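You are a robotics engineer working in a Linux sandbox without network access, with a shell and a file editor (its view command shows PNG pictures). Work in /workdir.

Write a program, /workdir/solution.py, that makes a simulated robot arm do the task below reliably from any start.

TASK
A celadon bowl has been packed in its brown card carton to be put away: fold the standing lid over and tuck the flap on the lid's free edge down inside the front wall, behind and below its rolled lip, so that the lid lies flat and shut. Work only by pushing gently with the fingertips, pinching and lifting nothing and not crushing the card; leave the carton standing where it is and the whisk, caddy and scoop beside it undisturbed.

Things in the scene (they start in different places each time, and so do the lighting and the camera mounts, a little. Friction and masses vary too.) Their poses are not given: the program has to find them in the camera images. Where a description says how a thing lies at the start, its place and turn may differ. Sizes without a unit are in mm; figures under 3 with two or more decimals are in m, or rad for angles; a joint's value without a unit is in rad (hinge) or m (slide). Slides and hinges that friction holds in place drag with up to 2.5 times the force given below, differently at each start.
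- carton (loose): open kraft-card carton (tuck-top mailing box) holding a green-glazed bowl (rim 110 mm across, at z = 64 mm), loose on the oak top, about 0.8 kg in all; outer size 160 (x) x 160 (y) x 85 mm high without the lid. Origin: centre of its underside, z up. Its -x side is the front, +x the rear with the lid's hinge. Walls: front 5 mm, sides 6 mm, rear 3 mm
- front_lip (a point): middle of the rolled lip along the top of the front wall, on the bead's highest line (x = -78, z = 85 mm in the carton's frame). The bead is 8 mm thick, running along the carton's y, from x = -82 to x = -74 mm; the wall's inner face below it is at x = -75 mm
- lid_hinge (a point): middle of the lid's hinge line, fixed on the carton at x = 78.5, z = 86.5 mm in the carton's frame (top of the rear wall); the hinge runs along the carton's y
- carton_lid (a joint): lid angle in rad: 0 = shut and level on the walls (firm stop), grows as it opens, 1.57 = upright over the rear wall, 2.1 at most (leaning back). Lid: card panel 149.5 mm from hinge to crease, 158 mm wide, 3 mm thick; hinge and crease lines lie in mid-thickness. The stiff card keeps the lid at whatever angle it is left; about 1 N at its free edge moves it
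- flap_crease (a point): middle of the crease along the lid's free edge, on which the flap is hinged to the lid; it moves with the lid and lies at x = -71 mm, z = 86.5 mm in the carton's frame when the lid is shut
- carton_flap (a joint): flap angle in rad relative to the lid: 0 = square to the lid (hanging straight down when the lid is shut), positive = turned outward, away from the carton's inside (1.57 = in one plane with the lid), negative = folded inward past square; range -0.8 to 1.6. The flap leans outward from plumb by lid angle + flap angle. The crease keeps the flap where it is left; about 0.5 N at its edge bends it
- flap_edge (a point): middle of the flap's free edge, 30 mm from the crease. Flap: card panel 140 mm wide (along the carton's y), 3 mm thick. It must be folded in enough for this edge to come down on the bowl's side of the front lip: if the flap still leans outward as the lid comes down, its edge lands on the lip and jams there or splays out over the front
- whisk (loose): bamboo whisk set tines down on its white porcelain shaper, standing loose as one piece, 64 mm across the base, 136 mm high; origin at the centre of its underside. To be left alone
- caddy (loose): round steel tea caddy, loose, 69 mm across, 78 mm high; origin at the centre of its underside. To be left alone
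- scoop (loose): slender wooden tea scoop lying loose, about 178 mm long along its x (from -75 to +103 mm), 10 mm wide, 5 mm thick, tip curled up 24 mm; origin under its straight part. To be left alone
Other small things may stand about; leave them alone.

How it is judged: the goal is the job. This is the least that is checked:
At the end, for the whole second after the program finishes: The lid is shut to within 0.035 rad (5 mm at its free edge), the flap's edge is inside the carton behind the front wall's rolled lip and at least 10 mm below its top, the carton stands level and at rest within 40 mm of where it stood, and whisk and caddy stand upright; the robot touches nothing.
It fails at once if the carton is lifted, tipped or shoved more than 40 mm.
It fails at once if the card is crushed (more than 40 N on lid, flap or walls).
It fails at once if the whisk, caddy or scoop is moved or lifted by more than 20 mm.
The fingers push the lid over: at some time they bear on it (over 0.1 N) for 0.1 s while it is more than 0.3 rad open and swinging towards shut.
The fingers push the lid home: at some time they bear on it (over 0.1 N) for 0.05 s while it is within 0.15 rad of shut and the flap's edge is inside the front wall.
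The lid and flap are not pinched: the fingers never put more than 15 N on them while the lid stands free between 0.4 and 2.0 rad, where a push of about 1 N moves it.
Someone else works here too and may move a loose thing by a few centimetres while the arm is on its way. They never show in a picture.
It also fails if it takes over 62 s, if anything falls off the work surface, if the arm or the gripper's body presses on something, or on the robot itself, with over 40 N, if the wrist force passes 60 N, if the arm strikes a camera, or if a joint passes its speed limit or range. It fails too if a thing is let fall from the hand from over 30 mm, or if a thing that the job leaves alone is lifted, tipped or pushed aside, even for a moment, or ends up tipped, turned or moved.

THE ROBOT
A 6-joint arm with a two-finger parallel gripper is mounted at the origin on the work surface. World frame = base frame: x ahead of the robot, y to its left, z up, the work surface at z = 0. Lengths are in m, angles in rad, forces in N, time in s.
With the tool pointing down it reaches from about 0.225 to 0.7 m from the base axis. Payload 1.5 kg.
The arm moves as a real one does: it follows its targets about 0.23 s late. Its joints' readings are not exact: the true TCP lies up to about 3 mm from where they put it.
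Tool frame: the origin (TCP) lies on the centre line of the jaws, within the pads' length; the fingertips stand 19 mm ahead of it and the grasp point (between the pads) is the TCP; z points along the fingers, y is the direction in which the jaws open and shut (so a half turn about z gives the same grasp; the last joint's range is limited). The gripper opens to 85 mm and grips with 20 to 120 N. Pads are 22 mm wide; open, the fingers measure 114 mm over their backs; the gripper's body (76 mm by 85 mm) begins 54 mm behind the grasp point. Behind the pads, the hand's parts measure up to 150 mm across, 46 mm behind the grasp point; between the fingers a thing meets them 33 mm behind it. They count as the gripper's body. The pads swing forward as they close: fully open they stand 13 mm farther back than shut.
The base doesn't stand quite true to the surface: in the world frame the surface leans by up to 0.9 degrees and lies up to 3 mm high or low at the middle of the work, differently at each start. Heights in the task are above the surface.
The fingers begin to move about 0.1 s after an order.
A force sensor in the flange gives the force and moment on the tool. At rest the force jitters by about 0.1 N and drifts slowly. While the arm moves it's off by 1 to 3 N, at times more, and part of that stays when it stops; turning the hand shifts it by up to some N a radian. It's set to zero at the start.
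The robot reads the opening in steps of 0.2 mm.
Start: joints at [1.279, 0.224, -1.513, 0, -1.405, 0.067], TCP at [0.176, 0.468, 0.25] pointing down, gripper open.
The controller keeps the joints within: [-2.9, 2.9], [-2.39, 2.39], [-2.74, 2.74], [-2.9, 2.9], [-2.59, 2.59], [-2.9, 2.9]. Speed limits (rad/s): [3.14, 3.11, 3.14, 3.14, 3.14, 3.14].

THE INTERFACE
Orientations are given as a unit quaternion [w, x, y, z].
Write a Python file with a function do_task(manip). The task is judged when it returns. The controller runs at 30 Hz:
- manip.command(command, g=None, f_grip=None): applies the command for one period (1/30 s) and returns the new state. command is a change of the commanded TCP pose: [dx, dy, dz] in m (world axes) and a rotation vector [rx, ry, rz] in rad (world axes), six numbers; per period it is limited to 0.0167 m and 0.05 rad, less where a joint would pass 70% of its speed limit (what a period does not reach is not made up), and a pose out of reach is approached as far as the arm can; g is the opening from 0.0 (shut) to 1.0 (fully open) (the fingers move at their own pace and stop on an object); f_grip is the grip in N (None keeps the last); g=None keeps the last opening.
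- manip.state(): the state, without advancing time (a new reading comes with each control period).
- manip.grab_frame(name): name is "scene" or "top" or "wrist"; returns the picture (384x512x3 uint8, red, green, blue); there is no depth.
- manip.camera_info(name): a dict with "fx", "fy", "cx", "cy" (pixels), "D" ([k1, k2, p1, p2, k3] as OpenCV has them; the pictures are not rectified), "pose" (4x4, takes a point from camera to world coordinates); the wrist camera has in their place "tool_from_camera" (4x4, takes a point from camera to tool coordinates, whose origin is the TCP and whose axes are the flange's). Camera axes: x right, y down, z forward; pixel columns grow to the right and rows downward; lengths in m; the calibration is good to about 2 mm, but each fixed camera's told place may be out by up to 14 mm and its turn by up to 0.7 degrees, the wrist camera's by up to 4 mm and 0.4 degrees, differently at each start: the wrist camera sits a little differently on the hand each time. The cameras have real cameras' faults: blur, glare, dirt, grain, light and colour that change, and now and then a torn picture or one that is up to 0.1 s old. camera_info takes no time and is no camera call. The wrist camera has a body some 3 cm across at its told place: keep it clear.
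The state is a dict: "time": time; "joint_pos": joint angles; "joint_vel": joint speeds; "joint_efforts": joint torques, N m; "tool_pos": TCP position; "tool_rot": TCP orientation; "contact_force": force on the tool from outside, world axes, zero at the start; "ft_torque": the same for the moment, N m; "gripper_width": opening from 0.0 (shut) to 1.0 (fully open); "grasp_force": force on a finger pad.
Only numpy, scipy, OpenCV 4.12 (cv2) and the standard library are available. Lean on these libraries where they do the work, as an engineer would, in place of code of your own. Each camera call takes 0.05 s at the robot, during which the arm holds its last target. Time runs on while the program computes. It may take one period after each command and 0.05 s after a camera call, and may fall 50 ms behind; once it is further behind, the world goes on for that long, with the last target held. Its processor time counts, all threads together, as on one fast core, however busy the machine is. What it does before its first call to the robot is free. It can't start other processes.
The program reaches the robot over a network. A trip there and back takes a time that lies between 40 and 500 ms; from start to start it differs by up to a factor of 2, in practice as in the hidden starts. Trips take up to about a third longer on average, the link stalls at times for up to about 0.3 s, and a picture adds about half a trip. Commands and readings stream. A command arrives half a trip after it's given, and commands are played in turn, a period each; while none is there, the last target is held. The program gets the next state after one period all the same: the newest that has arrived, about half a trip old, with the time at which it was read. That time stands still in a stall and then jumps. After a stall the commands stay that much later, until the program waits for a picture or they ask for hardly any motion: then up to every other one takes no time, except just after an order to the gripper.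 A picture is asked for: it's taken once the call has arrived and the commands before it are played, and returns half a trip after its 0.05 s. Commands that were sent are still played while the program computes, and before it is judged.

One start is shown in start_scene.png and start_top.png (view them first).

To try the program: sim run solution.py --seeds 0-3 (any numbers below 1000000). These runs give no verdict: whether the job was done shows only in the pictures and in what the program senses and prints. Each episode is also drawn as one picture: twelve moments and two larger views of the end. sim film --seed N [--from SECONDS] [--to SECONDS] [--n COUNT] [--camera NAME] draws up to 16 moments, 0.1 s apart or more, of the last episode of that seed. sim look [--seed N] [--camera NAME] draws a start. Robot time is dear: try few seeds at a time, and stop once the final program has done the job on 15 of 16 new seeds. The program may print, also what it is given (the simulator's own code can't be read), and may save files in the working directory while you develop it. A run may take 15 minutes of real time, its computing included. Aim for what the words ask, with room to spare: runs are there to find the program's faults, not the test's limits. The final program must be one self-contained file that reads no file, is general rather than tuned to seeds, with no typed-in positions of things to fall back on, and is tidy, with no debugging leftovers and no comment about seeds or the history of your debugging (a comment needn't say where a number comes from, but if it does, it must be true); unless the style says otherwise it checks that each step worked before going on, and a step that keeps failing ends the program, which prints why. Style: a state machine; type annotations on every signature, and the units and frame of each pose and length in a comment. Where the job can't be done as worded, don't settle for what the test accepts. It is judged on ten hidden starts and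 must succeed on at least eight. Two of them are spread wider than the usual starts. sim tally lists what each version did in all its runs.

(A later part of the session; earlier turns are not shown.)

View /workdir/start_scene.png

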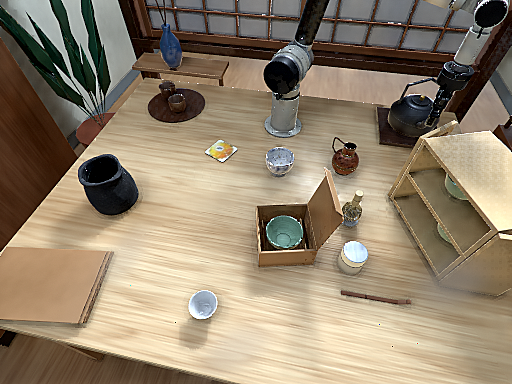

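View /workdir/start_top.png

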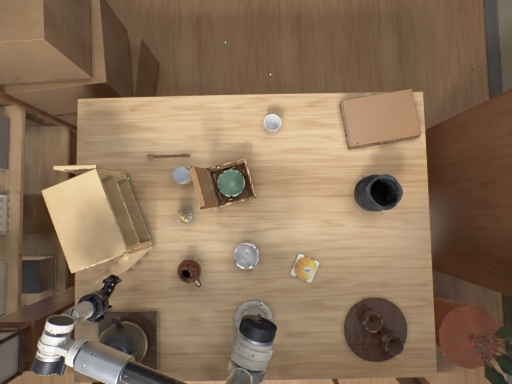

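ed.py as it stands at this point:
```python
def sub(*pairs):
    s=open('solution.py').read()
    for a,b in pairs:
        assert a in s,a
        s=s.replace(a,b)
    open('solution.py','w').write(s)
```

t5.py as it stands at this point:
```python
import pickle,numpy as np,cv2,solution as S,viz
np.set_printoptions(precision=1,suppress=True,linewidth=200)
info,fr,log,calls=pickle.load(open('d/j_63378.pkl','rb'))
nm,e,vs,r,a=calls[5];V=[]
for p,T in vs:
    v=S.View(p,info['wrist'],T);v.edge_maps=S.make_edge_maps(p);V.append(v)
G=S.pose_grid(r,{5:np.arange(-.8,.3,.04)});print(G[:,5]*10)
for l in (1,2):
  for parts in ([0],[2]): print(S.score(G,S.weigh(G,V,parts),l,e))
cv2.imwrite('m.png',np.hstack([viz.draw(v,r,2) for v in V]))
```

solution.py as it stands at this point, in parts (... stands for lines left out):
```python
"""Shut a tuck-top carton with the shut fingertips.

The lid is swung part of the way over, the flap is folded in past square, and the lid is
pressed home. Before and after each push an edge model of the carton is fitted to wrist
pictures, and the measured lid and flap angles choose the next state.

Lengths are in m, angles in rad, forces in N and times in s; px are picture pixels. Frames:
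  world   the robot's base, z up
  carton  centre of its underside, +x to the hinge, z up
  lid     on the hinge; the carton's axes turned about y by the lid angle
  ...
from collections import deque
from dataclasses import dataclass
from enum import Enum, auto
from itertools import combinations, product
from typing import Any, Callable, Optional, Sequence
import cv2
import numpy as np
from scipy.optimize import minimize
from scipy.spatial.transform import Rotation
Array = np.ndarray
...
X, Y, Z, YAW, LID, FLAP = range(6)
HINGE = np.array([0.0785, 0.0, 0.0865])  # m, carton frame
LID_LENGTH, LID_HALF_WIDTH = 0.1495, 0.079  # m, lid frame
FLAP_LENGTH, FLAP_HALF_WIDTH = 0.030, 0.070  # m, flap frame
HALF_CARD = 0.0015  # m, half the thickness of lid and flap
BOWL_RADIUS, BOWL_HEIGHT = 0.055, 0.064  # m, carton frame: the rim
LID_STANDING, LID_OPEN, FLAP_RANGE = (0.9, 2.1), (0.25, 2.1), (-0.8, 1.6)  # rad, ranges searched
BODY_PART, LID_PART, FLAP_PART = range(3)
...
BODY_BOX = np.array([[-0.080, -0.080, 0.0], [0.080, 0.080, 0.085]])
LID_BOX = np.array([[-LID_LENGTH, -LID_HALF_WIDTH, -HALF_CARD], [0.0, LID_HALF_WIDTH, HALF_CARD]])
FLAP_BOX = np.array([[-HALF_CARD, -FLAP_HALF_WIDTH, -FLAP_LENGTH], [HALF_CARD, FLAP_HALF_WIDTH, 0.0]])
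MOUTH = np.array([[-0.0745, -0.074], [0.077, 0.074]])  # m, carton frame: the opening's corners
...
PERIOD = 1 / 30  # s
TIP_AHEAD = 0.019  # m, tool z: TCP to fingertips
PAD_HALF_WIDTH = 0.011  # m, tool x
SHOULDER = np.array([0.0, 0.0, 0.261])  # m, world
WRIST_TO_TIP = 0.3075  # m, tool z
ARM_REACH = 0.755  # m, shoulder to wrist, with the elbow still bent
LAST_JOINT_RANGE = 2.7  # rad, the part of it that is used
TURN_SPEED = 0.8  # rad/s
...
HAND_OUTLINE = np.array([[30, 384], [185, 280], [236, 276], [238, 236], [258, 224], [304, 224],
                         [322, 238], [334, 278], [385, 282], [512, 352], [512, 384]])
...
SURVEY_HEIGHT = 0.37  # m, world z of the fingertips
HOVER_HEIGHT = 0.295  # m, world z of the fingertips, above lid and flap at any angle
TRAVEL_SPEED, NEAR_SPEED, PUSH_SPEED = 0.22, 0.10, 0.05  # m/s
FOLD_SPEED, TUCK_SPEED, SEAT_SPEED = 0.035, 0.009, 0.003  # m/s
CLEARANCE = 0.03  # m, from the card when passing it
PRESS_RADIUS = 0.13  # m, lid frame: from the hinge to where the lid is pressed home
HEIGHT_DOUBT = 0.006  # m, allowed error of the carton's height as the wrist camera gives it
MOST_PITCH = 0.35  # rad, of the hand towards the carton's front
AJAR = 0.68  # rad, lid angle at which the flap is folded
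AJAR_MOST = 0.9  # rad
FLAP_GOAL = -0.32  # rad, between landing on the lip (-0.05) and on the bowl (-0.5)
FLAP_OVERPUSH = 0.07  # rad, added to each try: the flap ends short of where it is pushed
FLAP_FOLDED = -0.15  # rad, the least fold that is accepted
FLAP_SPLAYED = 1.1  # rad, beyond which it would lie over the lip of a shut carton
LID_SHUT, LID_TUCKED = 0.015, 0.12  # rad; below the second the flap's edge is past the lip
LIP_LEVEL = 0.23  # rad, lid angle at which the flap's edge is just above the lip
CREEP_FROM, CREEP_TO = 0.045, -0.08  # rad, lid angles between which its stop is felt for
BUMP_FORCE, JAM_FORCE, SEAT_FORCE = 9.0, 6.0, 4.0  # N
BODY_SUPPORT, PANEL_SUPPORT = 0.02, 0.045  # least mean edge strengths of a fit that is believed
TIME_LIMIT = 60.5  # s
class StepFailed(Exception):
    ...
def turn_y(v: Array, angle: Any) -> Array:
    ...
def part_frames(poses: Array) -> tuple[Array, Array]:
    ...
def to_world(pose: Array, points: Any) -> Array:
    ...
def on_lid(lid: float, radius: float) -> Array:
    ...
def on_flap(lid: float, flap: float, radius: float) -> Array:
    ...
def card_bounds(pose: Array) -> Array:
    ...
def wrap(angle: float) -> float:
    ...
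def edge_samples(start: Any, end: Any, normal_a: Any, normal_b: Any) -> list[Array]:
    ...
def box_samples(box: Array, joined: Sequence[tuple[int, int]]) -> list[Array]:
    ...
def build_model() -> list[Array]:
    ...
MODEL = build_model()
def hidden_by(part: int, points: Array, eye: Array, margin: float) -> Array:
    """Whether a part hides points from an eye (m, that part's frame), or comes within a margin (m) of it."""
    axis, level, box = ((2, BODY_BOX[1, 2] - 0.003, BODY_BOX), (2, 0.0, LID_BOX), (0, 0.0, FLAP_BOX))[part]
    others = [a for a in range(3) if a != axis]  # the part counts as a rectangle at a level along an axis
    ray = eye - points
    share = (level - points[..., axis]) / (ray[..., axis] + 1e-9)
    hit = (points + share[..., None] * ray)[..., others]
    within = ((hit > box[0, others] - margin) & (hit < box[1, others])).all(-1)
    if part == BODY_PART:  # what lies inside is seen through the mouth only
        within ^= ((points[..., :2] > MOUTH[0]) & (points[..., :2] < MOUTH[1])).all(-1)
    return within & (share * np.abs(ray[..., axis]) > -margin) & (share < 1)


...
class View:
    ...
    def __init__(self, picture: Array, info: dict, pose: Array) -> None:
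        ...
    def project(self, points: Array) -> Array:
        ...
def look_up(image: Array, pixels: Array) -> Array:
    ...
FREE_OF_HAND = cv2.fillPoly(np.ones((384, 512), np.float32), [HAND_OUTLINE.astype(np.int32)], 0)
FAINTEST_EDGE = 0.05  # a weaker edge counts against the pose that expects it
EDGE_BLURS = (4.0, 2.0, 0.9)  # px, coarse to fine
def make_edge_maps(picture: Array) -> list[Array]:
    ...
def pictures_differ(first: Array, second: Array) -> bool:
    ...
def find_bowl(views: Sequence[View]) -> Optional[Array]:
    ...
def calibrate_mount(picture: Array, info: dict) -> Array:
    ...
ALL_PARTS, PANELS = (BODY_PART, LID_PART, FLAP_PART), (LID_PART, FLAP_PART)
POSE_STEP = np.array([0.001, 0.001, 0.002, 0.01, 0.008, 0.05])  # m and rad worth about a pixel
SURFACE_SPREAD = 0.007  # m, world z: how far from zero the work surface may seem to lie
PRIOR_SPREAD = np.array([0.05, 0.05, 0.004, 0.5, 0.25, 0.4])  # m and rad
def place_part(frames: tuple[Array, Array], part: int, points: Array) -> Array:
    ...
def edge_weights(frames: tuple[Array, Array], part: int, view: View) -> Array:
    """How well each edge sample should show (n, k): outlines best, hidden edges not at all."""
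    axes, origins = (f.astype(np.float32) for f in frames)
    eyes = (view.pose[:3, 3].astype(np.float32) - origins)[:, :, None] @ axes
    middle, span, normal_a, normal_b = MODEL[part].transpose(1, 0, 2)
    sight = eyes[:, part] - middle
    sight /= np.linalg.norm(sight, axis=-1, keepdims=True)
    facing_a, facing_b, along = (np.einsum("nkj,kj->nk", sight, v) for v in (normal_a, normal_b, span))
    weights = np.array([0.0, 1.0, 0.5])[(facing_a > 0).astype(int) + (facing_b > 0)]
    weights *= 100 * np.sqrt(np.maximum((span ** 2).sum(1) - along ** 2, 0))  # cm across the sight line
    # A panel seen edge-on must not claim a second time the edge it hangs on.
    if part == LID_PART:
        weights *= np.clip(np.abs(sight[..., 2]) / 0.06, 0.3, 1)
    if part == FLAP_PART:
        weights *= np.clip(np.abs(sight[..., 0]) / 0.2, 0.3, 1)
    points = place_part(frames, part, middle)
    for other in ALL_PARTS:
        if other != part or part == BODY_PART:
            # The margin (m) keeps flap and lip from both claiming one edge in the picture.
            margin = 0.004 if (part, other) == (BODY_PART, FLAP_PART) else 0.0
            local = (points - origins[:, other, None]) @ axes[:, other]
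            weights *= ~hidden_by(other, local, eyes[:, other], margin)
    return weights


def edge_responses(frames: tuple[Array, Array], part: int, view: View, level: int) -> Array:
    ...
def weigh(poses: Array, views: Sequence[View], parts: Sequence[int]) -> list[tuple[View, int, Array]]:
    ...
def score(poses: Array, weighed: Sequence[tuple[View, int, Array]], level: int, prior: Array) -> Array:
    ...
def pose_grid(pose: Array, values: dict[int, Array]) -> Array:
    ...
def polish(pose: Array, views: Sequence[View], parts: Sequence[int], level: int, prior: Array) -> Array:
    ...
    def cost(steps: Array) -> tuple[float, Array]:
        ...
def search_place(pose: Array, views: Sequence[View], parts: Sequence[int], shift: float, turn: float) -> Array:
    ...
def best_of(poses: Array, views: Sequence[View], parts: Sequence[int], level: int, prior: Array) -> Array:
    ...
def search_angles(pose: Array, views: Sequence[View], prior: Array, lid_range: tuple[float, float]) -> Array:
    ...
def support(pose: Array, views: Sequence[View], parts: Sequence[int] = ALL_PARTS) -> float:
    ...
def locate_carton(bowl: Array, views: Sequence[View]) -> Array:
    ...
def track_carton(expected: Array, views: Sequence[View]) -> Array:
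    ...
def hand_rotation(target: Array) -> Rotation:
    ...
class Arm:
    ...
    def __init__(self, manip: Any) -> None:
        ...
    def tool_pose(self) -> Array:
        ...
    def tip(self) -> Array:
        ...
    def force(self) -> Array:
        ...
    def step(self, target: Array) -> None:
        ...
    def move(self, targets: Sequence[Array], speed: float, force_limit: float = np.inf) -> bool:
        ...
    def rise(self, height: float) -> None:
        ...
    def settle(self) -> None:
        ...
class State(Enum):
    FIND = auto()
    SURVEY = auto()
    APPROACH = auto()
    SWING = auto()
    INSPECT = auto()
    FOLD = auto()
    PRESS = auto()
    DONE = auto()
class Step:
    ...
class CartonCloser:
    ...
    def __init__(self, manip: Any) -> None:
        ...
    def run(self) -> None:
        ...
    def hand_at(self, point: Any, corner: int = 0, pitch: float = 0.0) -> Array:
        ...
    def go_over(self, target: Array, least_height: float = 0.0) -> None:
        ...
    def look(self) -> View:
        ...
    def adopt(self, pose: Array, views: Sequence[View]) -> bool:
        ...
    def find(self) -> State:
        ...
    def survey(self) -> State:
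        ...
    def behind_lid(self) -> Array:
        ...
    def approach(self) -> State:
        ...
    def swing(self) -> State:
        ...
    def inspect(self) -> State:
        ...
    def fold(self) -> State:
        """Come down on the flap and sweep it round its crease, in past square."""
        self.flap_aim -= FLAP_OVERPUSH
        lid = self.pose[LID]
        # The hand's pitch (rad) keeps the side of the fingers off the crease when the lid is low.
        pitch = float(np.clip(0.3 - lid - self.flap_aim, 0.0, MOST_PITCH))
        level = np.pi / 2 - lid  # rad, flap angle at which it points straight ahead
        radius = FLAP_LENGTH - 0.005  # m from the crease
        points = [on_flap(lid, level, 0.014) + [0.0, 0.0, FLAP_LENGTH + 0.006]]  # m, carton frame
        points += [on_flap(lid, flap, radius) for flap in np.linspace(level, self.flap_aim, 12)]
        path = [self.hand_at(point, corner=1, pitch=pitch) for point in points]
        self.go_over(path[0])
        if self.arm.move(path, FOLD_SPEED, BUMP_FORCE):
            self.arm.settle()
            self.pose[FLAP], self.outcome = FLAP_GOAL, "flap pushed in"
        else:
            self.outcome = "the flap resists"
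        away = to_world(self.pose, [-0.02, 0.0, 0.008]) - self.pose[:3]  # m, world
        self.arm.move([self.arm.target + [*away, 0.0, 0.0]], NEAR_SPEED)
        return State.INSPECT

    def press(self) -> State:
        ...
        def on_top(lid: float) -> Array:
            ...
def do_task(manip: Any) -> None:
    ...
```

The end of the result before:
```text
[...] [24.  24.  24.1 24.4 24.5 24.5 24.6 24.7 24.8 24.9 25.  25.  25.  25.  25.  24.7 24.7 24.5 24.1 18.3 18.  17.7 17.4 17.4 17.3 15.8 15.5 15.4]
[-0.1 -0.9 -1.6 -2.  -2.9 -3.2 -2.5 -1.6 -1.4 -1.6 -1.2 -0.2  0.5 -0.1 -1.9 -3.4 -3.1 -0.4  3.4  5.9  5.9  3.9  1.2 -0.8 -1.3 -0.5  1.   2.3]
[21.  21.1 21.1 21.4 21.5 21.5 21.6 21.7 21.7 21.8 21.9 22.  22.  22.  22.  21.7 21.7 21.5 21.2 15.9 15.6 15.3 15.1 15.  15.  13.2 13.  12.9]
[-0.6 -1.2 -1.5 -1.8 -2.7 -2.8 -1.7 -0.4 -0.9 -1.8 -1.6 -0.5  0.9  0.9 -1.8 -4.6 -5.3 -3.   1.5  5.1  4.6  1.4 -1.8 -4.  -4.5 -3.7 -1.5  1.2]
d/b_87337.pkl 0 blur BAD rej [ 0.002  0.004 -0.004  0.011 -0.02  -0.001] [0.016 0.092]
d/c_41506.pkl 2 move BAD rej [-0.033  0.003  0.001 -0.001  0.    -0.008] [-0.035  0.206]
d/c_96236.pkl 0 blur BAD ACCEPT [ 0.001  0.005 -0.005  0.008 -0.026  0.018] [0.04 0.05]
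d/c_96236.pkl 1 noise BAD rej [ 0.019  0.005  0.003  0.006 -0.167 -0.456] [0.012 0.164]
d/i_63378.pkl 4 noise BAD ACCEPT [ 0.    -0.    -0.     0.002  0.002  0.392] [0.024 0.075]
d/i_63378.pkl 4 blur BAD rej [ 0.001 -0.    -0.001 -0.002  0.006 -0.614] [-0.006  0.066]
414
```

```bash
cd /workdir; python3 - <<'E'
from ed import sub
sub(("box[0, others] - margin)","box[0, others] - [0.0, margin])"),("margin = 0.004","margin = 0.008"),
('''"""Whether a part hides points from an eye (m, that part's frame), or comes within a margin (m) of it."""''','''"""Whether a part, lengthened by a margin, hides points from an eye (all m, that part's frame)."""'''))
E
python3 t5.py|head -3; python3 t4.py 'd/[bcij]_*.pkl'
```

```text
[-8.  -7.6 -7.2 -6.8 -6.4 -6.  -5.6 -5.2 -4.8 -4.4 -4.  -3.6 -3.2 -2.8 -2.4 -2.  -1.6 -1.2 -0.8 -0.4  0.   0.4  0.8  1.2  1.6  2.   2.4  2.8]
[24.  24.  24.1 24.4 24.5 24.6 24.7 24.8 24.9 25.1 25.2 25.2 25.2 25.3 25.3 25.3 25.2 22.3 19.8 19.5 19.2 18.5 17.7 16.8 16.5 16.5 16.4 16.1]
[-0.1 -0.9 -1.6 -2.  -2.9 -3.2 -2.5 -1.6 -1.4 -1.6 -1.2 -0.2  0.5 -0.1 -1.9 -3.4 -3.1 -0.4  3.4  5.9  5.9  3.9  1.2 -0.8 -1.3 -0.5  1.   2.3]
d/b_87337.pkl 0 blur BAD rej [ 0.002  0.004 -0.004  0.01  -0.022  0.006] [0.016 0.091]
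d/c_41506.pkl 2 move BAD rej [-0.033  0.002  0.001  0.001  0.008 -0.017] [-0.036  0.206]
d/c_54712.pkl 1 move BAD ACCEPT [ 0.012 -0.049  0.001 -0.012  0.37  -0.509] [0.079 0.151]
d/c_70350.pkl 2 move BAD ACCEPT [ 0.006  0.018 -0.002  0.001 -0.135  0.139] [0.079 0.15 ]
d/c_96236.pkl 0 blur BAD ACCEPT [ 0.001  0.005 -0.005  0.007 -0.026  0.017] [0.04 0.05]
d/c_96236.pkl 1 noise BAD rej [ 0.02   0.011 -0.001  0.004 -0.204 -0.481] [0.012 0.159]
414
```

```bash
cd /workdir; cat solution.py inj2.py > dev.py; sim run dev.py --seeds 9; sim run solution.py --seeds 100-107 | tee d/f1.log
```

```text
seed 9: ran (52.83 s, 2.79 s of it while the program computed)
  peaks (forces smoothed over 0.04 s; joint_speed as a share of its limit): {'wrist_N': 19.6, 'joint_speed': 0.44}
  printed:
      0.4 s FIND: bowl at (0.580, 0.010) m
      5.6 s SURVEY: carton at (0.578, 0.001, -0.002) m, yaw 2.016, lid 1.859, flap 0.56 rad
     11.6 s APPROACH: carton at (0.575, -0.002, -0.002) m, yaw 2.020, lid 1.869, flap 0.54 rad
     15.6 s SWING: lid pushed over
     20.1 s INSPECT: carton at (0.576, -0.001, -0.002) m, yaw 2.021, lid 0.700, flap 0.55 rad
     23.6 s FOLD: flap pushed in
     28.8 s PRESS: stop felt at +22.9 mm from shut
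     33.4 s INSPECT: carton at (0.576, -0.001, -0.003) m, yaw 2.016, lid 0.183, flap 0.07 rad
     37.6 s FOLD: flap pushed in
     42.3 s INSPECT: carton at (0.576, -0.000, -0.004) m, yaw 2.016, lid 0.183, flap -0.03 rad
     46.4 s FOLD: flap pushed in
     51.0 s INSPECT: carton at (0.576, -0.000, -0.003) m, yaw 2.014, lid 0.180, flap -0.38 rad
    Stopped: no time left for PRESS (carton at (0.576, -0.000, -0.003) m, yaw 2.014, lid 0.180, flap -0.38 rad)
seed 9 drawn, picture: /workdir/pics/film_19_9.png
1 run
seed 100: ran (45.04 s, 2.73 s of it while the program computed)
  peaks (forces smoothed over 0.04 s; joint_speed as a share of its limit): {'wrist_N': 12.24, 'joint_speed': 0.29}
  printed:
      0.4 s FIND: bowl at (0.530, -0.155) m
      6.2 s SURVEY: carton at (0.533, -0.147, -0.004) m, yaw 1.205, lid 1.959, flap 0.42 rad
     12.7 s APPROACH: carton at (0.530, -0.147, -0.004) m, yaw 1.207, lid 1.952, flap 0.53 rad
     17.0 s SWING: lid pushed over
     21.8 s INSPECT: carton at (0.532, -0.147, -0.003) m, yaw 1.208, lid 0.702, flap 0.44 rad
     25.5 s FOLD: flap pushed in
     30.4 s INSPECT: carton at (0.532, -0.146, -0.004) m, yaw 1.205, lid 0.706, flap -0.25 rad
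     39.1 s PRESS: stop felt at +1.6 mm from shut
     43.7 s INSPECT: carton at (0.531, -0.147, -0.002) m, yaw 1.215, lid 0.000, flap -0.19 rad
    The carton is shut.
seed 101: ran (44.12 s, 2.62 s of it while the program computed)
  peaks (forces smoothed over 0.04 s; joint_speed as a share of its limit): {'wrist_N': 10.3, 'joint_speed': 0.29}
  printed:
      0.5 s FIND: bowl at (0.560, 0.025) m
      5.7 s SURVEY: carton at (0.558, 0.022, -0.005) m, yaw 1.824, lid 1.729, flap 0.59 rad
     12.2 s APPROACH: carton at (0.557, 0.021, -0.004) m, yaw 1.826, lid 1.722, flap 0.59 rad
     15.8 s SWING: lid pushed over
     20.7 s INSPECT: carton at (0.557, 0.022, -0.004) m, yaw 1.822, lid 0.700, flap 0.67 rad
     24.3 s FOLD: flap pushed in
     29.2 s INSPECT: carton at (0.557, 0.021, -0.003) m, yaw 1.824, lid 0.681, flap -0.35 rad
     38.2 s PRESS: stop felt at +0.3 mm from shut
     42.7 s INSPECT: carton at (0.557, 0.021, -0.002) m, yaw 1.824, lid 0.000, flap -0.21 rad
    The carton is shut.
seed 102: ran (44.31 s, 2.53 s of it while the program computed)
  peaks (forces smoothed over 0.04 s; joint_speed as a share of its limit): {'wrist_N': 10.33, 'joint_speed': 0.29}
  printed:
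      0.4 s FIND: bowl at (0.530, -0.055) m
      5.8 s SURVEY: carton at (0.524, -0.062, -0.006) m, yaw 1.495, lid 1.837, flap 0.40 rad
     12.3 s APPROACH: carton at (0.523, -0.061, -0.006) m, yaw 1.497, lid 1.842, flap 0.33 rad
     16.2 s SWING: lid pushed over
     21.0 s INSPECT: carton at (0.523, -0.060, -0.006) m, yaw 1.496, lid 0.701, flap 0.41 rad
     24.7 s FOLD: flap pushed in
     29.6 s INSPECT: carton at (0.523, -0.061, -0.005) m, yaw 1.495, lid 0.682, flap -0.43 rad
     38.4 s PRESS: stop felt at +0.9 mm from shut
     42.9 s INSPECT: carton at (0.522, -0.061, -0.006) m, yaw 1.499, lid 0.000, flap -0.16 rad
    The carton is shut.
seed 103: ran (44.05 s, 2.46 s of it while the program computed)
  peaks (forces smoothed over 0.04 s; joint_speed as a share of its limit): {'wrist_N': 10.2, 'joint_speed': 0.32}
  printed:
      0.4 s FIND: bowl at (0.560, -0.140) m
      6.6 s SURVEY: carton at (0.556, -0.150, -0.005) m, yaw 2.113, lid 1.905, flap 0.20 rad
     12.1 s APPROACH: carton at (0.555, -0.152, -0.006) m, yaw 2.115, lid 1.903, flap 0.20 rad
     16.2 s SWING: lid pushed over
     21.0 s INSPECT: carton at (0.556, -0.150, -0.005) m, yaw 2.114, lid 0.691, flap 0.20 rad
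     24.8 s FOLD: flap pushed in
     29.3 s INSPECT: carton at (0.556, -0.150, -0.003) m, yaw 2.114, lid 0.668, flap -0.37 rad
     38.5 s PRESS: stop felt at -0.1 mm from shut
     42.7 s INSPECT: carton at (0.556, -0.151, -0.003) m, yaw 2.113, lid 0.000, flap -0.19 rad
    The carton is shut.
seed 104: ran (45.42 s, 2.67 s of it while the program computed)
  peaks (forces smoothed over 0.04 s; joint_speed as a share of its limit): {'wrist_N': 9.49, 'joint_speed': 0.35}
  printed:
      0.5 s FIND: bowl at (0.635, 0.050) m
      5.7 s SURVEY: carton at (0.640, 0.043, -0.004) m, yaw 1.302, lid 1.739, flap 0.56 rad
     12.6 s APPROACH: carton at (0.636, 0.042, -0.002) m, yaw 1.302, lid 1.740, flap 0.53 rad
     16.3 s SWING: lid pushed over
     21.2 s INSPECT: carton at (0.636, 0.043, -0.002) m, yaw 1.304, lid 0.711, flap 0.60 rad
     25.0 s FOLD: flap pushed in
     30.1 s INSPECT: carton at (0.636, 0.042, -0.002) m, yaw 1.302, lid 0.697, flap -0.31 rad
     39.4 s PRESS: stop felt at -0.8 mm from shut
     44.0 s INSPECT: carton at (0.635, 0.042, -0.002) m, yaw 1.306, lid 0.000, flap -0.19 rad
    The carton is shut.
seed 105: ran (45.66 s, 2.59 s of it while the program computed)
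  peaks (forces smoothed over 0.04 s; joint_speed as a share of its limit): {'wrist_N': 9.9, 'joint_speed': 0.29}
  printed:
      0.5 s FIND: bowl at (0.520, -0.025) m
      6.2 s SURVEY: carton at (0.520, -0.031, -0.000) m, yaw 1.723, lid 1.755, flap 0.28 rad
     12.6 s APPROACH: carton at (0.519, -0.034, 0.000) m, yaw 1.727, lid 1.754, flap 0.26 rad
     16.3 s SWING: lid pushed over
     21.2 s INSPECT: carton at (0.519, -0.033, 0.003) m, yaw 1.729, lid 0.675, flap 0.17 rad
     25.1 s FOLD: flap pushed in
     30.1 s INSPECT: carton at (0.519, -0.033, 0.003) m, yaw 1.729, lid 0.682, flap -0.27 rad
     39.6 s PRESS: stop felt at -1.4 mm from shut
     44.3 s INSPECT: carton at (0.518, -0.034, 0.002) m, yaw 1.729, lid 0.000, flap -0.20 rad
    The carton is shut.
seed 106: ran (45.28 s, 2.4 s of it while the program computed)
  peaks (forces smoothed over 0.04 s; joint_speed as a share of its limit): {'wrist_N': 12.31, 'joint_speed': 0.3}
  printed:
      0.4 s FIND: bowl at (0.550, -0.050) m
      6.0 s SURVEY: carton at (0.551, -0.042, -0.002) m, yaw 1.679, lid 1.930, flap 0.27 rad
     12.3 s APPROACH: carton at (0.549, -0.046, 0.000) m, yaw 1.681, lid 1.936, flap 0.18 rad
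     16.5 s SWING: lid pushed over
     21.1 s INSPECT: carton at (0.550, -0.045, 0.001) m, yaw 1.677, lid 0.698, flap 0.15 rad
     24.8 s FOLD: flap pushed in
     29.4 s INSPECT: carton at (0.550, -0.045, 0.001) m, yaw 1.678, lid 0.695, flap -0.28 rad
     39.4 s PRESS: stop felt at -2.4 mm from shut
     43.9 s INSPECT: carton at (0.550, -0.045, -0.000) m, yaw 1.677, lid 0.000, flap -0.20 rad
    The carton is shut.
seed 107: ran (45.03 s, 2.33 s of it while the program computed)
  peaks (forces smoothed over 0.04 s; joint_speed as a share of its limit): {'wrist_N': 9.59, 'joint_speed': 0.3}
  printed:
      0.5 s FIND: bowl at (0.675, -0.095) m
      6.6 s SURVEY: carton at (0.669, -0.088, -0.004) m, yaw 1.976, lid 1.780, flap 0.24 rad
     12.6 s APPROACH: carton at (0.668, -0.091, -0.004) m, yaw 1.977, lid 1.787, flap 0.23 rad
     16.4 s SWING: lid pushed over
     21.4 s INSPECT: carton at (0.669, -0.090, -0.002) m, yaw 1.980, lid 0.677, flap 0.10 rad
     25.2 s FOLD: flap pushed in
     30.1 s INSPECT: carton at (0.669, -0.090, -0.002) m, yaw 1.978, lid 0.679, flap -0.31 rad
     39.0 s PRESS: stop felt at +0.5 mm from shut
     43.7 s INSPECT: carton at (0.668, -0.090, -0.003) m, yaw 1.978, lid 0.000, flap -0.20 rad
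    The carton is shut.
seed 100 drawn, picture: /workdir/pics/film_27_100.png
seed 101 drawn, picture: /workdir/pics/film_27_101.png
seed 102 drawn, picture: /workdir/pics/film_27_102.png
seed 103 drawn, picture: /workdir/pics/film_27_103.png
seed 104 drawn, picture: /workdir/pics/film_27_104.png
seed 105 drawn, picture: /workdir/pics/film_27_105.png
seed 106 drawn, picture: /workdir/pics/film_27_106.png
seed 107 drawn, picture: /workdir/pics/film_27_107.png
8 run
```

```bash
cd /workdir; python3 - <<'E'
from ed import sub
sub(('''NEAR_SPEED)
        return State.INSPECT
''','''NEAR_SPEED)
        # Level with the lip, the flap's edge is hard to see; there the guarded press checks the fold.
        return State.PRESS if lid < LIP_LEVEL and self.pose[FLAP] < FLAP_FOLDED else State.INSPECT
'''),
("Before and after each push an edge model","Between the pushes an edge model"))
E
cat solution.py inj2.py > dev.py; sim run dev.py --seeds 9; sed -n '1,/^class State/p' solution.py
```

```text
seed 9: ran (51.26 s, 2.3 s of it while the program computed)
  peaks (forces smoothed over 0.04 s; joint_speed as a share of its limit): {'wrist_N': 19.6, 'joint_speed': 0.44}
  printed:
      0.4 s FIND: bowl at (0.580, 0.010) m
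      5.6 s SURVEY: carton at (0.578, 0.001, -0.002) m, yaw 2.016, lid 1.859, flap 0.56 rad
     11.6 s APPROACH: carton at (0.575, -0.002, -0.002) m, yaw 2.020, lid 1.869, flap 0.54 rad
     15.6 s SWING: lid pushed over
     20.1 s INSPECT: carton at (0.576, -0.001, -0.002) m, yaw 2.021, lid 0.700, flap 0.55 rad
     23.6 s FOLD: flap pushed in
     28.8 s PRESS: stop felt at +22.9 mm from shut
     33.4 s INSPECT: carton at (0.576, -0.001, -0.003) m, yaw 2.016, lid 0.183, flap 0.07 rad
     37.6 s FOLD: flap pushed in
     45.6 s PRESS: stop felt at +0.5 mm from shut
     49.9 s INSPECT: carton at (0.575, -0.001, -0.001) m, yaw 2.026, lid 0.000, flap -0.20 rad
    The carton is shut.
seed 9 drawn, picture: /workdir/pics/film_28_9.png
1 run
"""Shut a tuck-top carton with the shut fingertips.

The lid is swung part of the way over, the flap is folded in past square, and the lid is
pressed home. Between the pushes an edge model of the carton is fitted to wrist
pictures, and the measured lid and flap angles choose the next state.

Lengths are in m, angles in rad, forces in N and times in s; px are picture pixels. Frames:
  world   the robot's base, z up
  carton  centre of its underside, +x to the hinge, z up
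  lid     on the hinge; the carton's axes turned about y by the lid angle
  flap    on the crease; the carton's axes turned about y by lid angle + flap angle
  tool    on the TCP, z along the fingers, +x to the wrist camera's side
"""
from collections import deque
from dataclasses import dataclass
from enum import Enum, auto
from itertools import combinations, product
from typing import Any, Callable, Optional, Sequence

import cv2
import numpy as np
from scipy.optimize import minimize
from scipy.spatial.transform import Rotation

Array = np.ndarray

# ---------------------------------------------------------------- the carton
# A carton pose is six numbers: origin (m, world), yaw (rad, world), lid and flap angles (rad).
X, Y, Z, YAW, LID, FLAP = range(6)
HINGE = np.array([0.0785, 0.0, 0.0865])  # m, carton frame
LID_LENGTH, LID_HALF_WIDTH = 0.1495, 0.079  # m, lid frame
FLAP_LENGTH, FLAP_HALF_WIDTH = 0.030, 0.070  # m, flap frame
HALF_CARD = 0.0015  # m, half the thickness of lid and flap
BOWL_RADIUS, BOWL_HEIGHT = 0.055, 0.064  # m, carton frame: the rim
LID_STANDING, LID_OPEN, FLAP_RANGE = (0.9, 2.1), (0.25, 2.1), (-0.8, 1.6)  # rad, ranges searched
BODY_PART, LID_PART, FLAP_PART = range(3)
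# Boxes as (low corner, high corner), m, in the frame of their part.
BODY_BOX = np.array([[-0.080, -0.080, 0.0], [0.080, 0.080, 0.085]])
LID_BOX = np.array([[-LID_LENGTH, -LID_HALF_WIDTH, -HALF_CARD], [0.0, LID_HALF_WIDTH, HALF_CARD]])
FLAP_BOX = np.array([[-HALF_CARD, -FLAP_HALF_WIDTH, -FLAP_LENGTH], [HALF_CARD, FLAP_HALF_WIDTH, 0.0]])
MOUTH = np.array([[-0.0745, -0.074], [0.077, 0.074]])  # m, carton frame: the opening's corners

# ---------------------------------------------------------------- the robot
PERIOD = 1 / 30  # s
TIP_AHEAD = 0.019  # m, tool z: TCP to fingertips
PAD_HALF_WIDTH = 0.011  # m, tool x
SHOULDER = np.array([0.0, 0.0, 0.261])  # m, world
WRIST_TO_TIP = 0.3075  # m, tool z
ARM_REACH = 0.755  # m, shoulder to wrist, with the elbow still bent
LAST_JOINT_RANGE = 2.7  # rad, the part of it that is used
TURN_SPEED = 0.8  # rad/s
# What the shut hand may cover of the wrist picture, px.
HAND_OUTLINE = np.array([[30, 384], [185, 280], [236, 276], [238, 236], [258, 224], [304, 224],
                         [322, 238], [334, 278], [385, 282], [512, 352], [512, 384]])

# ---------------------------------------------------------------- the job
SURVEY_HEIGHT = 0.37  # m, world z of the fingertips
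HOVER_HEIGHT = 0.295  # m, world z of the fingertips, above lid and flap at any angle
TRAVEL_SPEED, NEAR_SPEED, PUSH_SPEED = 0.22, 0.10, 0.05  # m/s
FOLD_SPEED, TUCK_SPEED, SEAT_SPEED = 0.035, 0.009, 0.003  # m/s
CLEARANCE = 0.03  # m, from the card when passing it
PRESS_RADIUS = 0.13  # m, lid frame: from the hinge to where the lid is pressed home
HEIGHT_DOUBT = 0.006  # m, allowed error of the carton's height as the wrist camera gives it
MOST_PITCH = 0.35  # rad, of the hand towards the carton's front
AJAR = 0.68  # rad, lid angle at which the flap is folded
AJAR_MOST = 0.9  # rad
FLAP_GOAL = -0.32  # rad, between landing on the lip (-0.05) and on the bowl (-0.5)
FLAP_OVERPUSH = 0.07  # rad, added to each try: the flap ends short of where it is pushed
FLAP_FOLDED = -0.15  # rad, the least fold that is accepted
FLAP_SPLAYED = 1.1  # rad, beyond which it would lie over the lip of a shut carton
LID_SHUT, LID_TUCKED = 0.015, 0.12  # rad; below the second the flap's edge is past the lip
LIP_LEVEL = 0.23  # rad, lid angle at which the flap's edge is just above the lip
CREEP_FROM, CREEP_TO = 0.045, -0.08  # rad, lid angles between which its stop is felt for
BUMP_FORCE, JAM_FORCE, SEAT_FORCE = 9.0, 6.0, 4.0  # N
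BODY_SUPPORT, PANEL_SUPPORT = 0.02, 0.045  # least mean edge strengths of a fit that is believed
TIME_LIMIT = 60.5  # s


class StepFailed(Exception):
    """The job cannot go on; the message says why."""


# ================================================================ geometry
def turn_y(v: Array, angle: Any) -> Array:
    """Vectors (..., 3) turned about y by angles (rad) that broadcast against them."""
    c, s = np.cos(angle), np.sin(angle)
    x, y, z = v[..., 0], v[..., 1], v[..., 2]
    return np.stack(np.broadcast_arrays(c * x + s * z, y, c * z - s * x), -1)


def part_frames(poses: Array) -> tuple[Array, Array]:
    """World axes (n, 3, 3, 3) and origins (n, 3, 3; m) of body, lid and flap for n poses."""
    lid = poses[:, LID]
    pitch = np.stack([0 * lid, lid, lid + poses[:, FLAP]], 1)
    angles = np.stack([np.repeat(poses[:, YAW], 3), pitch.ravel()], 1)
    axes = Rotation.from_euler("ZY", angles).as_matrix().reshape(-1, 3, 3, 3)
    hinge = poses[:, :3] + axes[:, BODY_PART] @ HINGE
    crease = hinge - LID_LENGTH * axes[:, LID_PART, :, 0]
    return axes, np.stack([poses[:, :3], hinge, crease], 1)


def to_world(pose: Array, points: Any) -> Array:
    """Points (m) from the carton frame to the world."""
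    return Rotation.from_euler("z", pose[YAW]).apply(points) + pose[:3]


def on_lid(lid: float, radius: float) -> Array:
    """Point (m, carton frame) of the lid's outer face, radius (m) from the hinge."""
    return HINGE + turn_y(np.array([-radius, 0.0, HALF_CARD]), lid)


def on_flap(lid: float, flap: float, radius: float) -> Array:
    """Point (m, carton frame) of the flap's outer face, radius (m) from the crease."""
    crease = HINGE + turn_y(np.array([-LID_LENGTH, 0.0, 0.0]), lid)
    return crease + turn_y(np.array([-HALF_CARD, 0.0, -radius]), lid + flap)


def card_bounds(pose: Array) -> Array:
    """Rearmost x and highest z (m, carton frame) of the card, as a point."""
    return np.max([HINGE, on_lid(pose[LID], LID_LENGTH),
                   on_flap(pose[LID], pose[FLAP], FLAP_LENGTH)], 0)


def wrap(angle: float) -> float:
    """The same angle (rad) within half a turn of zero."""
    return (angle + np.pi) % (2 * np.pi) - np.pi


# ================================================================ edge model
def edge_samples(start: Any, end: Any, normal_a: Any, normal_b: Any) -> list[Array]:
    """Cut an edge (m, part frame) into rows of (middle, span, the normals of its two faces)."""
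    whole = np.subtract(end, start)
    count = max(1, round(np.linalg.norm(whole) / 0.008))
    return [np.array([start + (i + 0.5) / count * whole, whole / count, normal_a, normal_b])
            for i in range(count)]


def box_samples(box: Array, joined: Sequence[tuple[int, int]]) -> list[Array]:
    """Edge samples of a box (m, part frame), without those of its joined (axis, side) faces."""
    rows = []
    for (a, b), side_a, side_b in product(combinations(range(3), 2), (0, 1), (0, 1)):
        ends = box.copy()
        ends[:, a], ends[:, b] = box[side_a, a], box[side_b, b]
        is_long = np.ptp(ends, axis=0).max() > 4 * HALF_CARD
        if is_long and (a, side_a) not in joined and (b, side_b) not in joined:
            rows += edge_samples(*ends, np.eye(3)[a] * (2 * side_a - 1), np.eye(3)[b] * (2 * side_b - 1))
    return rows


def build_model() -> list[Array]:
    """Edge samples (k, 4, 3) of body, lid and flap, each in its own frame."""
    ex, ey, ez = np.eye(3)
    (x0, y0), (x1, y1), top = *MOUTH, BODY_BOX[1, 2]
    body = box_samples(BODY_BOX, [])
    for row in body:  # the rolled lip stands proud of the front wall
        if row[2, 0] < 0 < row[3, 2]:
            row[0] += [-0.0015, 0.0, -0.002]
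    body += edge_samples([x0, y0, top - 0.002], [x0, y1, top - 0.002], ez, ex)
    body += edge_samples([x0, y0, top], [x1, y0, top], ez, ey)
    body += edge_samples([x0, y1, top], [x1, y1, top], ez, -ey)
    rim = [[BOWL_RADIUS * np.cos(a), BOWL_RADIUS * np.sin(a), BOWL_HEIGHT - 0.001]
           for a in np.linspace(0, 2 * np.pi, 41)]
    for start, end in zip(rim, rim[1:]):
        body += edge_samples(start, end, ez, ez)
    lid = box_samples(LID_BOX, [(0, 0), (0, 1)])
    crease = np.array([-LID_LENGTH - 0.0005, 0.0, 0.001])
    lid += edge_samples(crease - LID_HALF_WIDTH * ey, crease + LID_HALF_WIDTH * ey, ez, -ez)
    return [np.array(rows, np.float32) for rows in (body, lid, box_samples(FLAP_BOX, [(2, 1)]))]


MODEL = build_model()


def hidden_by(part: int, points: Array, eye: Array, margin: float) -> Array:
    """Whether a part, lengthened by a margin, hides points from an eye (all m, that part's frame)."""
    axis, level, box = ((2, BODY_BOX[1, 2] - 0.003, BODY_BOX), (2, 0.0, LID_BOX), (0, 0.0, FLAP_BOX))[part]
    others = [a for a in range(3) if a != axis]  # the part counts as a rectangle at a level along an axis
    ray = eye - points
    share = (level - points[..., axis]) / (ray[..., axis] + 1e-9)
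    hit = (points + share[..., None] * ray)[..., others]
    within = ((hit > box[0, others] - [0.0, margin]) & (hit < box[1, others])).all(-1)
    if part == BODY_PART:  # what lies inside is seen through the mouth only
        within ^= ((points[..., :2] > MOUTH[0]) & (points[..., :2] < MOUTH[1])).all(-1)
    return within & (share * np.abs(ray[..., axis]) > -margin) & (share < 1)


# ================================================================ pictures
class View:
    """A picture with its camera's intrinsics and pose (4x4, camera to world, m)."""

    def __init__(self, picture: Array, info: dict, pose: Array) -> None:
        self.picture, self.info, self.pose = picture, info, pose
        self.edge_maps: list[Array] = []

    def project(self, points: Array) -> Array:
        """Pixels (..., 2) of points (m, world)."""
        pose, info = self.pose.astype(points.dtype), self.info
        seen = (points - pose[:3, 3]) @ pose[:3, :3]
        depth = np.maximum(seen[..., 2], 0.01)
        x, y = seen[..., 0] / depth, seen[..., 1] / depth
        k1, k2, _, _, k3 = map(float, info["D"])
        r2 = np.minimum(x * x + y * y, 1.2)
        gain = 1 + r2 * (k1 + r2 * (k2 + r2 * k3))
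        return np.stack([float(info["fx"]) * gain * x + float(info["cx"]),
                         float(info["fy"]) * gain * y + float(info["cy"])], -1).astype(np.float32)


def look_up(image: Array, pixels: Array) -> Array:
    """Values of an image at pixels (n, k, 2); zero outside it."""
    return cv2.remap(image, pixels, None, cv2.INTER_LINEAR)


FREE_OF_HAND = cv2.fillPoly(np.ones((384, 512), np.float32), [HAND_OUTLINE.astype(np.int32)], 0)
FAINTEST_EDGE = 0.05  # a weaker edge counts against the pose that expects it
EDGE_BLURS = (4.0, 2.0, 0.9)  # px, coarse to fine


def make_edge_maps(picture: Array) -> list[Array]:
    """Edge strength times (cos, sin) of twice the gradient's direction, and the usable area, at each blur."""
    root = np.sqrt(cv2.GaussianBlur(picture.astype(np.float32), (0, 0), 0.7) + 4)
    red, green, blue = cv2.split(root / np.median(root[:224:4, ::4], axis=(0, 1)))
    grey = (red + green + blue) / 3
    tensor = np.zeros((*grey.shape, 2), np.float32)
    for channel in (grey, 2.5 * (red - green), 1.5 * (green - blue)):
        gx, gy = (cv2.Sobel(channel, cv2.CV_32F, *order, scale=1 / 8) for order in ((1, 0), (0, 1)))
        tensor += cv2.merge([gx * gx - gy * gy, 2 * gx * gy])
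    slope = np.sqrt(np.hypot(tensor[..., 0], tensor[..., 1]))
    tensor /= ((slope + 0.01) * (slope + 0.03))[..., None]
    # Taking off the local mean silences the wood's grain.
    maps = [(cv2.GaussianBlur(tensor, (0, 0), blur) - cv2.GaussianBlur(tensor, (0, 0), 3 + 2 * blur))
            * max(1.0, blur / 1.3) for blur in EDGE_BLURS]
    return [np.dstack([edges * FREE_OF_HAND[..., None], FREE_OF_HAND]) for edges in maps]


def pictures_differ(first: Array, second: Array) -> bool:
    """Whether two pictures differ by more than grain and a change of light."""
    change = first.mean(2, dtype=np.float32) - second.mean(2, dtype=np.float32)
    detail = cv2.blur(change, (3, 3)) - cv2.blur(change, (31, 3))
    return bool((np.abs(detail) > 12).mean() > 0.002)


def find_bowl(views: Sequence[View]) -> Optional[Array]:
    """Centre (m, world x and y) of the bowl-sized patch that is green in every view."""
    step = 0.005  # m
    xs, ys = np.meshgrid(np.arange(0.15, 0.9, step), np.arange(-0.6, 0.6, step))
    plane = np.stack([xs, ys, np.full_like(xs, BOWL_HEIGHT)], -1)
    shares = []
    for view in views:
        red, green, blue = cv2.split(np.log(cv2.GaussianBlur(view.picture.astype(np.float32), (0, 0), 1.5) + 10))
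        cool, leafy = green - red, 2 * green - red - blue
        is_green = (cool > np.median(cool) + 0.15) & (leafy > np.median(leafy) + 0.1)
        is_green &= view.picture[..., 0] < 235  # overexposed wood loses its red first
        flat = look_up(is_green.astype(np.float32), view.project(plane))
        shares.append(cv2.GaussianBlur(flat, (0, 0), 0.6 * BOWL_RADIUS / step))
    share = np.prod(shares, 0) ** (1 / len(views))
    return plane.reshape(-1, 3)[share.argmax(), :2] if share.max() > 0.12 else None


def calibrate_mount(picture: Array, info: dict) -> Array:
    """The wrist camera's mount (4x4, camera to tool, m), shifted to agree with the fingertips.

    The landmark is the end of the dark seam between the shut pads.
    """
    mount = np.array(info["tool_from_camera"], float)
    tip = np.array([PAD_HALF_WIDTH, 0.0, TIP_AHEAD])  # m, tool frame
    told = View(picture, info, mount).project(tip)
    # The fingers' dark parts, px from the landmark: the seam and the two finger backs.
    shapes = ([[-3, 0], [3, 0], [8, 30], [1, 30]],
              [[-24, 11], [-14, 11], [-13, 30], [-30, 30], [-29, 17]],
              [[19, 11], [27, 11], [33, 17], [38, 30], [23, 30]])
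    origin, search = np.array([36, 8]), 18  # px
    template = np.ones((38, 80), np.float32)
    cv2.fillPoly(template, [(origin + shape).astype(np.int32) for shape in shapes], 0)
    u, v = np.round(told).astype(int) - origin - search
    window = picture[v:v + 38 + 2 * search, u:u + 80 + 2 * search].mean(2, dtype=np.float32)
    match = cv2.matchTemplate(np.log(window + 10), template, cv2.TM_CCOEFF_NORMED)
    _, likeness, _, place = cv2.minMaxLoc(match)
    if likeness > 0.6:
        found = origin + place + [u, v - 0.5]
        depth = (tip - mount[:3, 3]) @ mount[:3, 2]
        mount[:3, 3] -= mount[:3, :2] @ ((found - told) / [info["fx"], info["fy"]] * depth)
    return mount


# ================================================================ fitting the model
ALL_PARTS, PANELS = (BODY_PART, LID_PART, FLAP_PART), (LID_PART, FLAP_PART)
POSE_STEP = np.array([0.001, 0.001, 0.002, 0.01, 0.008, 0.05])  # m and rad worth about a pixel
SURFACE_SPREAD = 0.007  # m, world z: how far from zero the work surface may seem to lie
PRIOR_SPREAD = np.array([0.05, 0.05, 0.004, 0.5, 0.25, 0.4])  # m and rad


def place_part(frames: tuple[Array, Array], part: int, points: Array) -> Array:
    """Points (k, 3; m, part frame) in the world (n, k, 3), for n sets of frames."""
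    axes, origins = (f[:, part].astype(np.float32) for f in frames)
    return points @ axes.transpose(0, 2, 1) + origins[:, None]


def edge_weights(frames: tuple[Array, Array], part: int, view: View) -> Array:
    """How well each edge sample should show (n, k): outlines best, hidden edges not at all."""
    axes, origins = (f.astype(np.float32) for f in frames)
    eyes = (view.pose[:3, 3].astype(np.float32) - origins)[:, :, None] @ axes
    middle, span, normal_a, normal_b = MODEL[part].transpose(1, 0, 2)
    sight = eyes[:, part] - middle
    sight /= np.linalg.norm(sight, axis=-1, keepdims=True)
    facing_a, facing_b, along = (np.einsum("nkj,kj->nk", sight, v) for v in (normal_a, normal_b, span))
    weights = np.array([0.0, 1.0, 0.5])[(facing_a > 0).astype(int) + (facing_b > 0)]
    weights *= 100 * np.sqrt(np.maximum((span ** 2).sum(1) - along ** 2, 0))  # cm across the sight line
    # A panel seen edge-on must not claim a second time the edge it hangs on.
    if part == LID_PART:
        weights *= np.clip(np.abs(sight[..., 2]) / 0.06, 0.3, 1)
    if part == FLAP_PART:
        weights *= np.clip(np.abs(sight[..., 0]) / 0.2, 0.3, 1)
    points = place_part(frames, part, middle)
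    for other in ALL_PARTS:
        if other != part or part == BODY_PART:
            # The margin (m) keeps flap and lip from both claiming one edge in the picture.
            margin = 0.008 if (part, other) == (BODY_PART, FLAP_PART) else 0.0
            local = (points - origins[:, other, None]) @ axes[:, other]
            weights *= ~hidden_by(other, local, eyes[:, other], margin)
    return weights


def edge_responses(frames: tuple[Array, Array], part: int, view: View, level: int) -> Array:
    """Strength (n, k) of the picture's edges that run along each edge sample; negative if missing."""
    middle, span = MODEL[part][:, 0], MODEL[part][:, 1]
    pixels = view.project(place_part(frames, part, middle))
    du, dv = np.moveaxis(view.project(place_part(frames, part, middle + span)) - pixels, -1, 0)
    found = look_up(view.edge_maps[level], pixels)
    along = (found[..., 0] * (dv * dv - du * du) - found[..., 1] * 2 * du * dv) / (du * du + dv * dv + 1e-6)
    return along - FAINTEST_EDGE * found[..., 2]


def weigh(poses: Array, views: Sequence[View], parts: Sequence[int]) -> list[tuple[View, int, Array]]:
    """The edge weights of some parts in every view."""
    frames = part_frames(poses)
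    return [(view, part, edge_weights(frames, part, view)) for view in views for part in parts]


def score(poses: Array, weighed: Sequence[tuple[View, int, Array]], level: int, prior: Array) -> Array:
    """Edge length (cm) that each pose explains, less a mild cost for straying from the prior."""
    frames = part_frames(poses)
    explained = sum((weights * edge_responses(frames, part, view, level)).sum(1)
                    for view, part, weights in weighed)
    strayed = np.log1p(((poses - prior) / PRIOR_SPREAD) ** 2).sum(1) + (poses[:, Z] / SURFACE_SPREAD) ** 4
    return explained - 0.5 * strayed


def pose_grid(pose: Array, values: dict[int, Array]) -> Array:
    """Copies of a pose with every combination of the given values of some entries."""
    combos = np.stack(np.meshgrid(*values.values()), -1).reshape(-1, len(values))
    poses = np.tile(pose, (len(combos), 1))
    poses[:, list(values)] = combos
    return poses


def polish(pose: Array, views: Sequence[View], parts: Sequence[int], level: int, prior: Array) -> Array:
    """The nearest pose that scores best."""
    weighed = weigh(pose[None], views, parts)
    probes = 0.4 * np.vstack([np.zeros(6), np.eye(6), -np.eye(6)])

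    def cost(steps: Array) -> tuple[float, Array]:
        values = -score(pose + (steps + probes) * POSE_STEP, weighed, level, prior)
        return values[0], (values[1:7] - values[7:]) / 0.8

    bounds = np.tile([-8.0, 8.0], (6, 1))  # in units of POSE_STEP
    bounds[LID, 0] = max(-8.0, -pose[LID] / POSE_STEP[LID])  # the lid stops on the walls
    best = minimize(cost, np.zeros(6), jac=True, method="L-BFGS-B", bounds=bounds,
                    options={"maxfun": 12, "maxls": 4, "ftol": 1e-4})
    return pose + best.x * POSE_STEP


def search_place(pose: Array, views: Sequence[View], parts: Sequence[int], shift: float, turn: float) -> Array:
    """The pose that suits some parts best, within a shift (m, world x and y) and a turn (rad)."""
    shifts = np.linspace(-shift, shift, 2 * round(shift / 0.006) + 1)
    turns = np.linspace(-turn, turn, 2 * round(turn / 0.08) + 1)
    poses = pose_grid(pose, {X: pose[X] + shifts, Y: pose[Y] + shifts, YAW: pose[YAW] + turns})
    best = poses[score(poses, weigh(pose[None], views, parts), 0, pose).argmax()]
    return polish(best, views, parts, 0, pose)


def best_of(poses: Array, views: Sequence[View], parts: Sequence[int], level: int, prior: Array) -> Array:
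    """The pose that scores best, each with its own hidden edges."""
    return poses[score(poses, weigh(poses, views, parts), level, prior).argmax()]


def search_angles(pose: Array, views: Sequence[View], prior: Array, lid_range: tuple[float, float]) -> Array:
    """Find the lid within a range (rad) and the flap anywhere, then polish the whole pose."""
    pose = best_of(pose_grid(pose, {LID: np.arange(*lid_range, 0.015)}), views, [LID_PART], 0, prior)
    lids = np.unique(np.clip(pose[LID] + np.arange(-0.24, 0.25, 0.02), *lid_range))
    pose = best_of(pose_grid(pose, {LID: lids, FLAP: np.arange(*FLAP_RANGE, 0.1)}), views, PANELS, 0, prior)
    pose = polish(pose, views, ALL_PARTS, 0, prior)
    pose = polish(pose, views, ALL_PARTS, 1, prior)
    pose = best_of(pose_grid(pose, {FLAP: np.arange(*FLAP_RANGE, 0.04)}), views, ALL_PARTS, 1, prior)
    return polish(pose, views, ALL_PARTS, 2, prior)


def support(pose: Array, views: Sequence[View], parts: Sequence[int] = ALL_PARTS) -> float:
    """Mean edge strength along the edges that should be in the pictures; 0 if none show."""
    frames, found, expected = part_frames(pose[None]), 0.0, 1.0
    for view, part, weights in weigh(pose[None], views, parts):
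        found += (weights * edge_responses(frames, part, view, 2)).sum()
        pixels = view.project(place_part(frames, part, MODEL[part][:, 0]))
        expected += (weights * look_up(FREE_OF_HAND, pixels)).sum()
    return float(found / expected)


def locate_carton(bowl: Array, views: Sequence[View]) -> Array:
    """The carton's pose, knowing only where the bowl is (m, world x and y)."""
    found = []
    for yaw in np.arange(8) * np.pi / 4:
        prior = np.array([*bowl, 0.0, yaw, np.pi / 2, 0.5])
        pose = search_place(prior, views, [BODY_PART], 0.018, np.pi / 8)
        lids = pose_grid(pose, {LID: np.arange(*LID_STANDING, 0.02)})
        found.append(best_of(lids, views, [LID_PART], 0, prior))
    found.sort(key=lambda p: -score(p[None], weigh(p[None], views, [BODY_PART, LID_PART]), 0, p)[0])
    return max((search_angles(p, views, p, LID_STANDING) for p in found[:2]), key=lambda p: support(p, views))


def track_carton(expected: Array, views: Sequence[View]) -> Array:
    """The carton's pose near the expected one, allowing that somebody has moved it."""
    lid_range = LID_OPEN if expected[LID] > LID_OPEN[0] else (0.0, expected[LID] + 0.1)  # rad
    starts = [expected]
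    for parts in ([BODY_PART], PANELS):
        moved = search_place(expected, views, parts, 0.066, 0.32)
        if all(np.abs((moved - start) / POSE_STEP)[:LID].max() > 3 for start in starts):
            starts.append(moved)
    return max((search_angles(p, views, expected, lid_range) for p in starts), key=lambda p: support(p, views))


# ================================================================ the arm
def hand_rotation(target: Array) -> Rotation:
    """Tool orientation (world) for a hand target; leans outward where the reach asks for it."""
    tip, yaw, pitch = target[:3], target[3], target[4]
    down = Rotation.from_euler("ZYX", [yaw, pitch, np.pi])
    axis = np.array([tip[1], -tip[0], 0.0]) / np.hypot(tip[0], tip[1])
    leans = np.linspace(0.7, 0.0, 15)
    wrists = tip - Rotation.from_rotvec(leans[:, None] * axis).apply(down.apply([0, 0, WRIST_TO_TIP]))
    lean = np.interp(ARM_REACH, np.linalg.norm(wrists - SHOULDER, axis=1), leans)
    return Rotation.from_rotvec(lean * axis) * down


class Arm:
    """Moves the shut hand between hand targets.

    A hand target is five numbers: the middle of the fingertips (m, world), the heading of the
    tool's x (rad, world) and the hand's pitch towards that heading (rad).
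    """

    def __init__(self, manip: Any) -> None:
        self.manip = manip
        state = manip.state()
        self.tcp = np.array(state["tool_pos"])  # m, world, as commanded
        self.rotation = Rotation.from_quat(np.roll(state["tool_rot"], -1))  # world, as commanded
        axes = self.rotation.as_matrix()
        self.target = np.array([*(self.tcp + TIP_AHEAD * axes[:, 2]), np.arctan2(axes[1, 0], axes[0, 0]), 0.0])
        self.forces = deque([np.array(state["contact_force"])], maxlen=5)  # N, world

    def tool_pose(self) -> Array:
        """The measured tool pose (4x4, tool to world, m)."""
        state, pose = self.manip.state(), np.eye(4)
        pose[:3, :3] = Rotation.from_quat(np.roll(state["tool_rot"], -1)).as_matrix()
        pose[:3, 3] = state["tool_pos"]
        return pose

    def tip(self) -> Array:
        """The measured middle of the fingertips (m, world)."""
        return self.tool_pose()[:3] @ [0.0, 0.0, TIP_AHEAD, 1.0]

    def force(self) -> Array:
        """The force on the tool (N, world), free of spikes but not of the sensor's offset."""
        return np.median(self.forces, 0)

    def step(self, target: Array) -> None:
        """Command a hand target for one period."""
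        rotation = hand_rotation(target)
        tcp = target[:3] - rotation.apply([0.0, 0.0, TIP_AHEAD])
        change = [*(tcp - self.tcp), *(rotation * self.rotation.inv()).as_rotvec()]  # m and rad, world
        self.forces.append(np.array(self.manip.command(change, g=0.0, f_grip=20.0)["contact_force"]))
        self.tcp, self.rotation, self.target = tcp, rotation, target

    def move(self, targets: Sequence[Array], speed: float, force_limit: float = np.inf) -> bool:
        """Pass through hand targets at speed (m/s); False if stopped by a change of force (N)."""
        path = np.vstack([self.target, *targets])
        legs = np.diff(path, axis=0)
        leg_times = np.maximum(np.linalg.norm(legs[:, :3], axis=1) / speed,
                               np.abs(legs[:, 3:]).max(1) / TURN_SPEED)
        times = np.concatenate([[0.0], np.cumsum(leg_times + 1e-6)])
        pace = np.convolve(np.ones(int(np.ceil(times[-1] / PERIOD))), np.ones(8))  # ramps at both ends
        offset = self.force()
        for time in np.cumsum(pace) / pace.sum() * times[-1]:
            self.step(np.array([np.interp(time, times, column) for column in path.T]))
            if np.linalg.norm(self.force() - offset) > force_limit:
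                return False
        return True

    def rise(self, height: float) -> None:
        """Go straight up until the fingertips are at least at height (m, world)."""
        if self.target[2] < height:
            self.move([np.array([*self.target[:2], height, *self.target[3:]])], TRAVEL_SPEED)

    def settle(self) -> None:
        """Wait until the arm has arrived and is still."""
        for _ in range(round(3.0 / PERIOD)):
            self.step(self.target)
            miss = np.linalg.norm(self.tip() - self.target[:3])  # m
            if miss < 0.004 and np.abs(self.manip.state()["joint_vel"]).max() < 0.015:
                return
        if miss > 0.008:
            raise StepFailed(f"the arm stays {1000 * miss:.0f} mm from its target")


# ================================================================ the state machine
class State(Enum):
```

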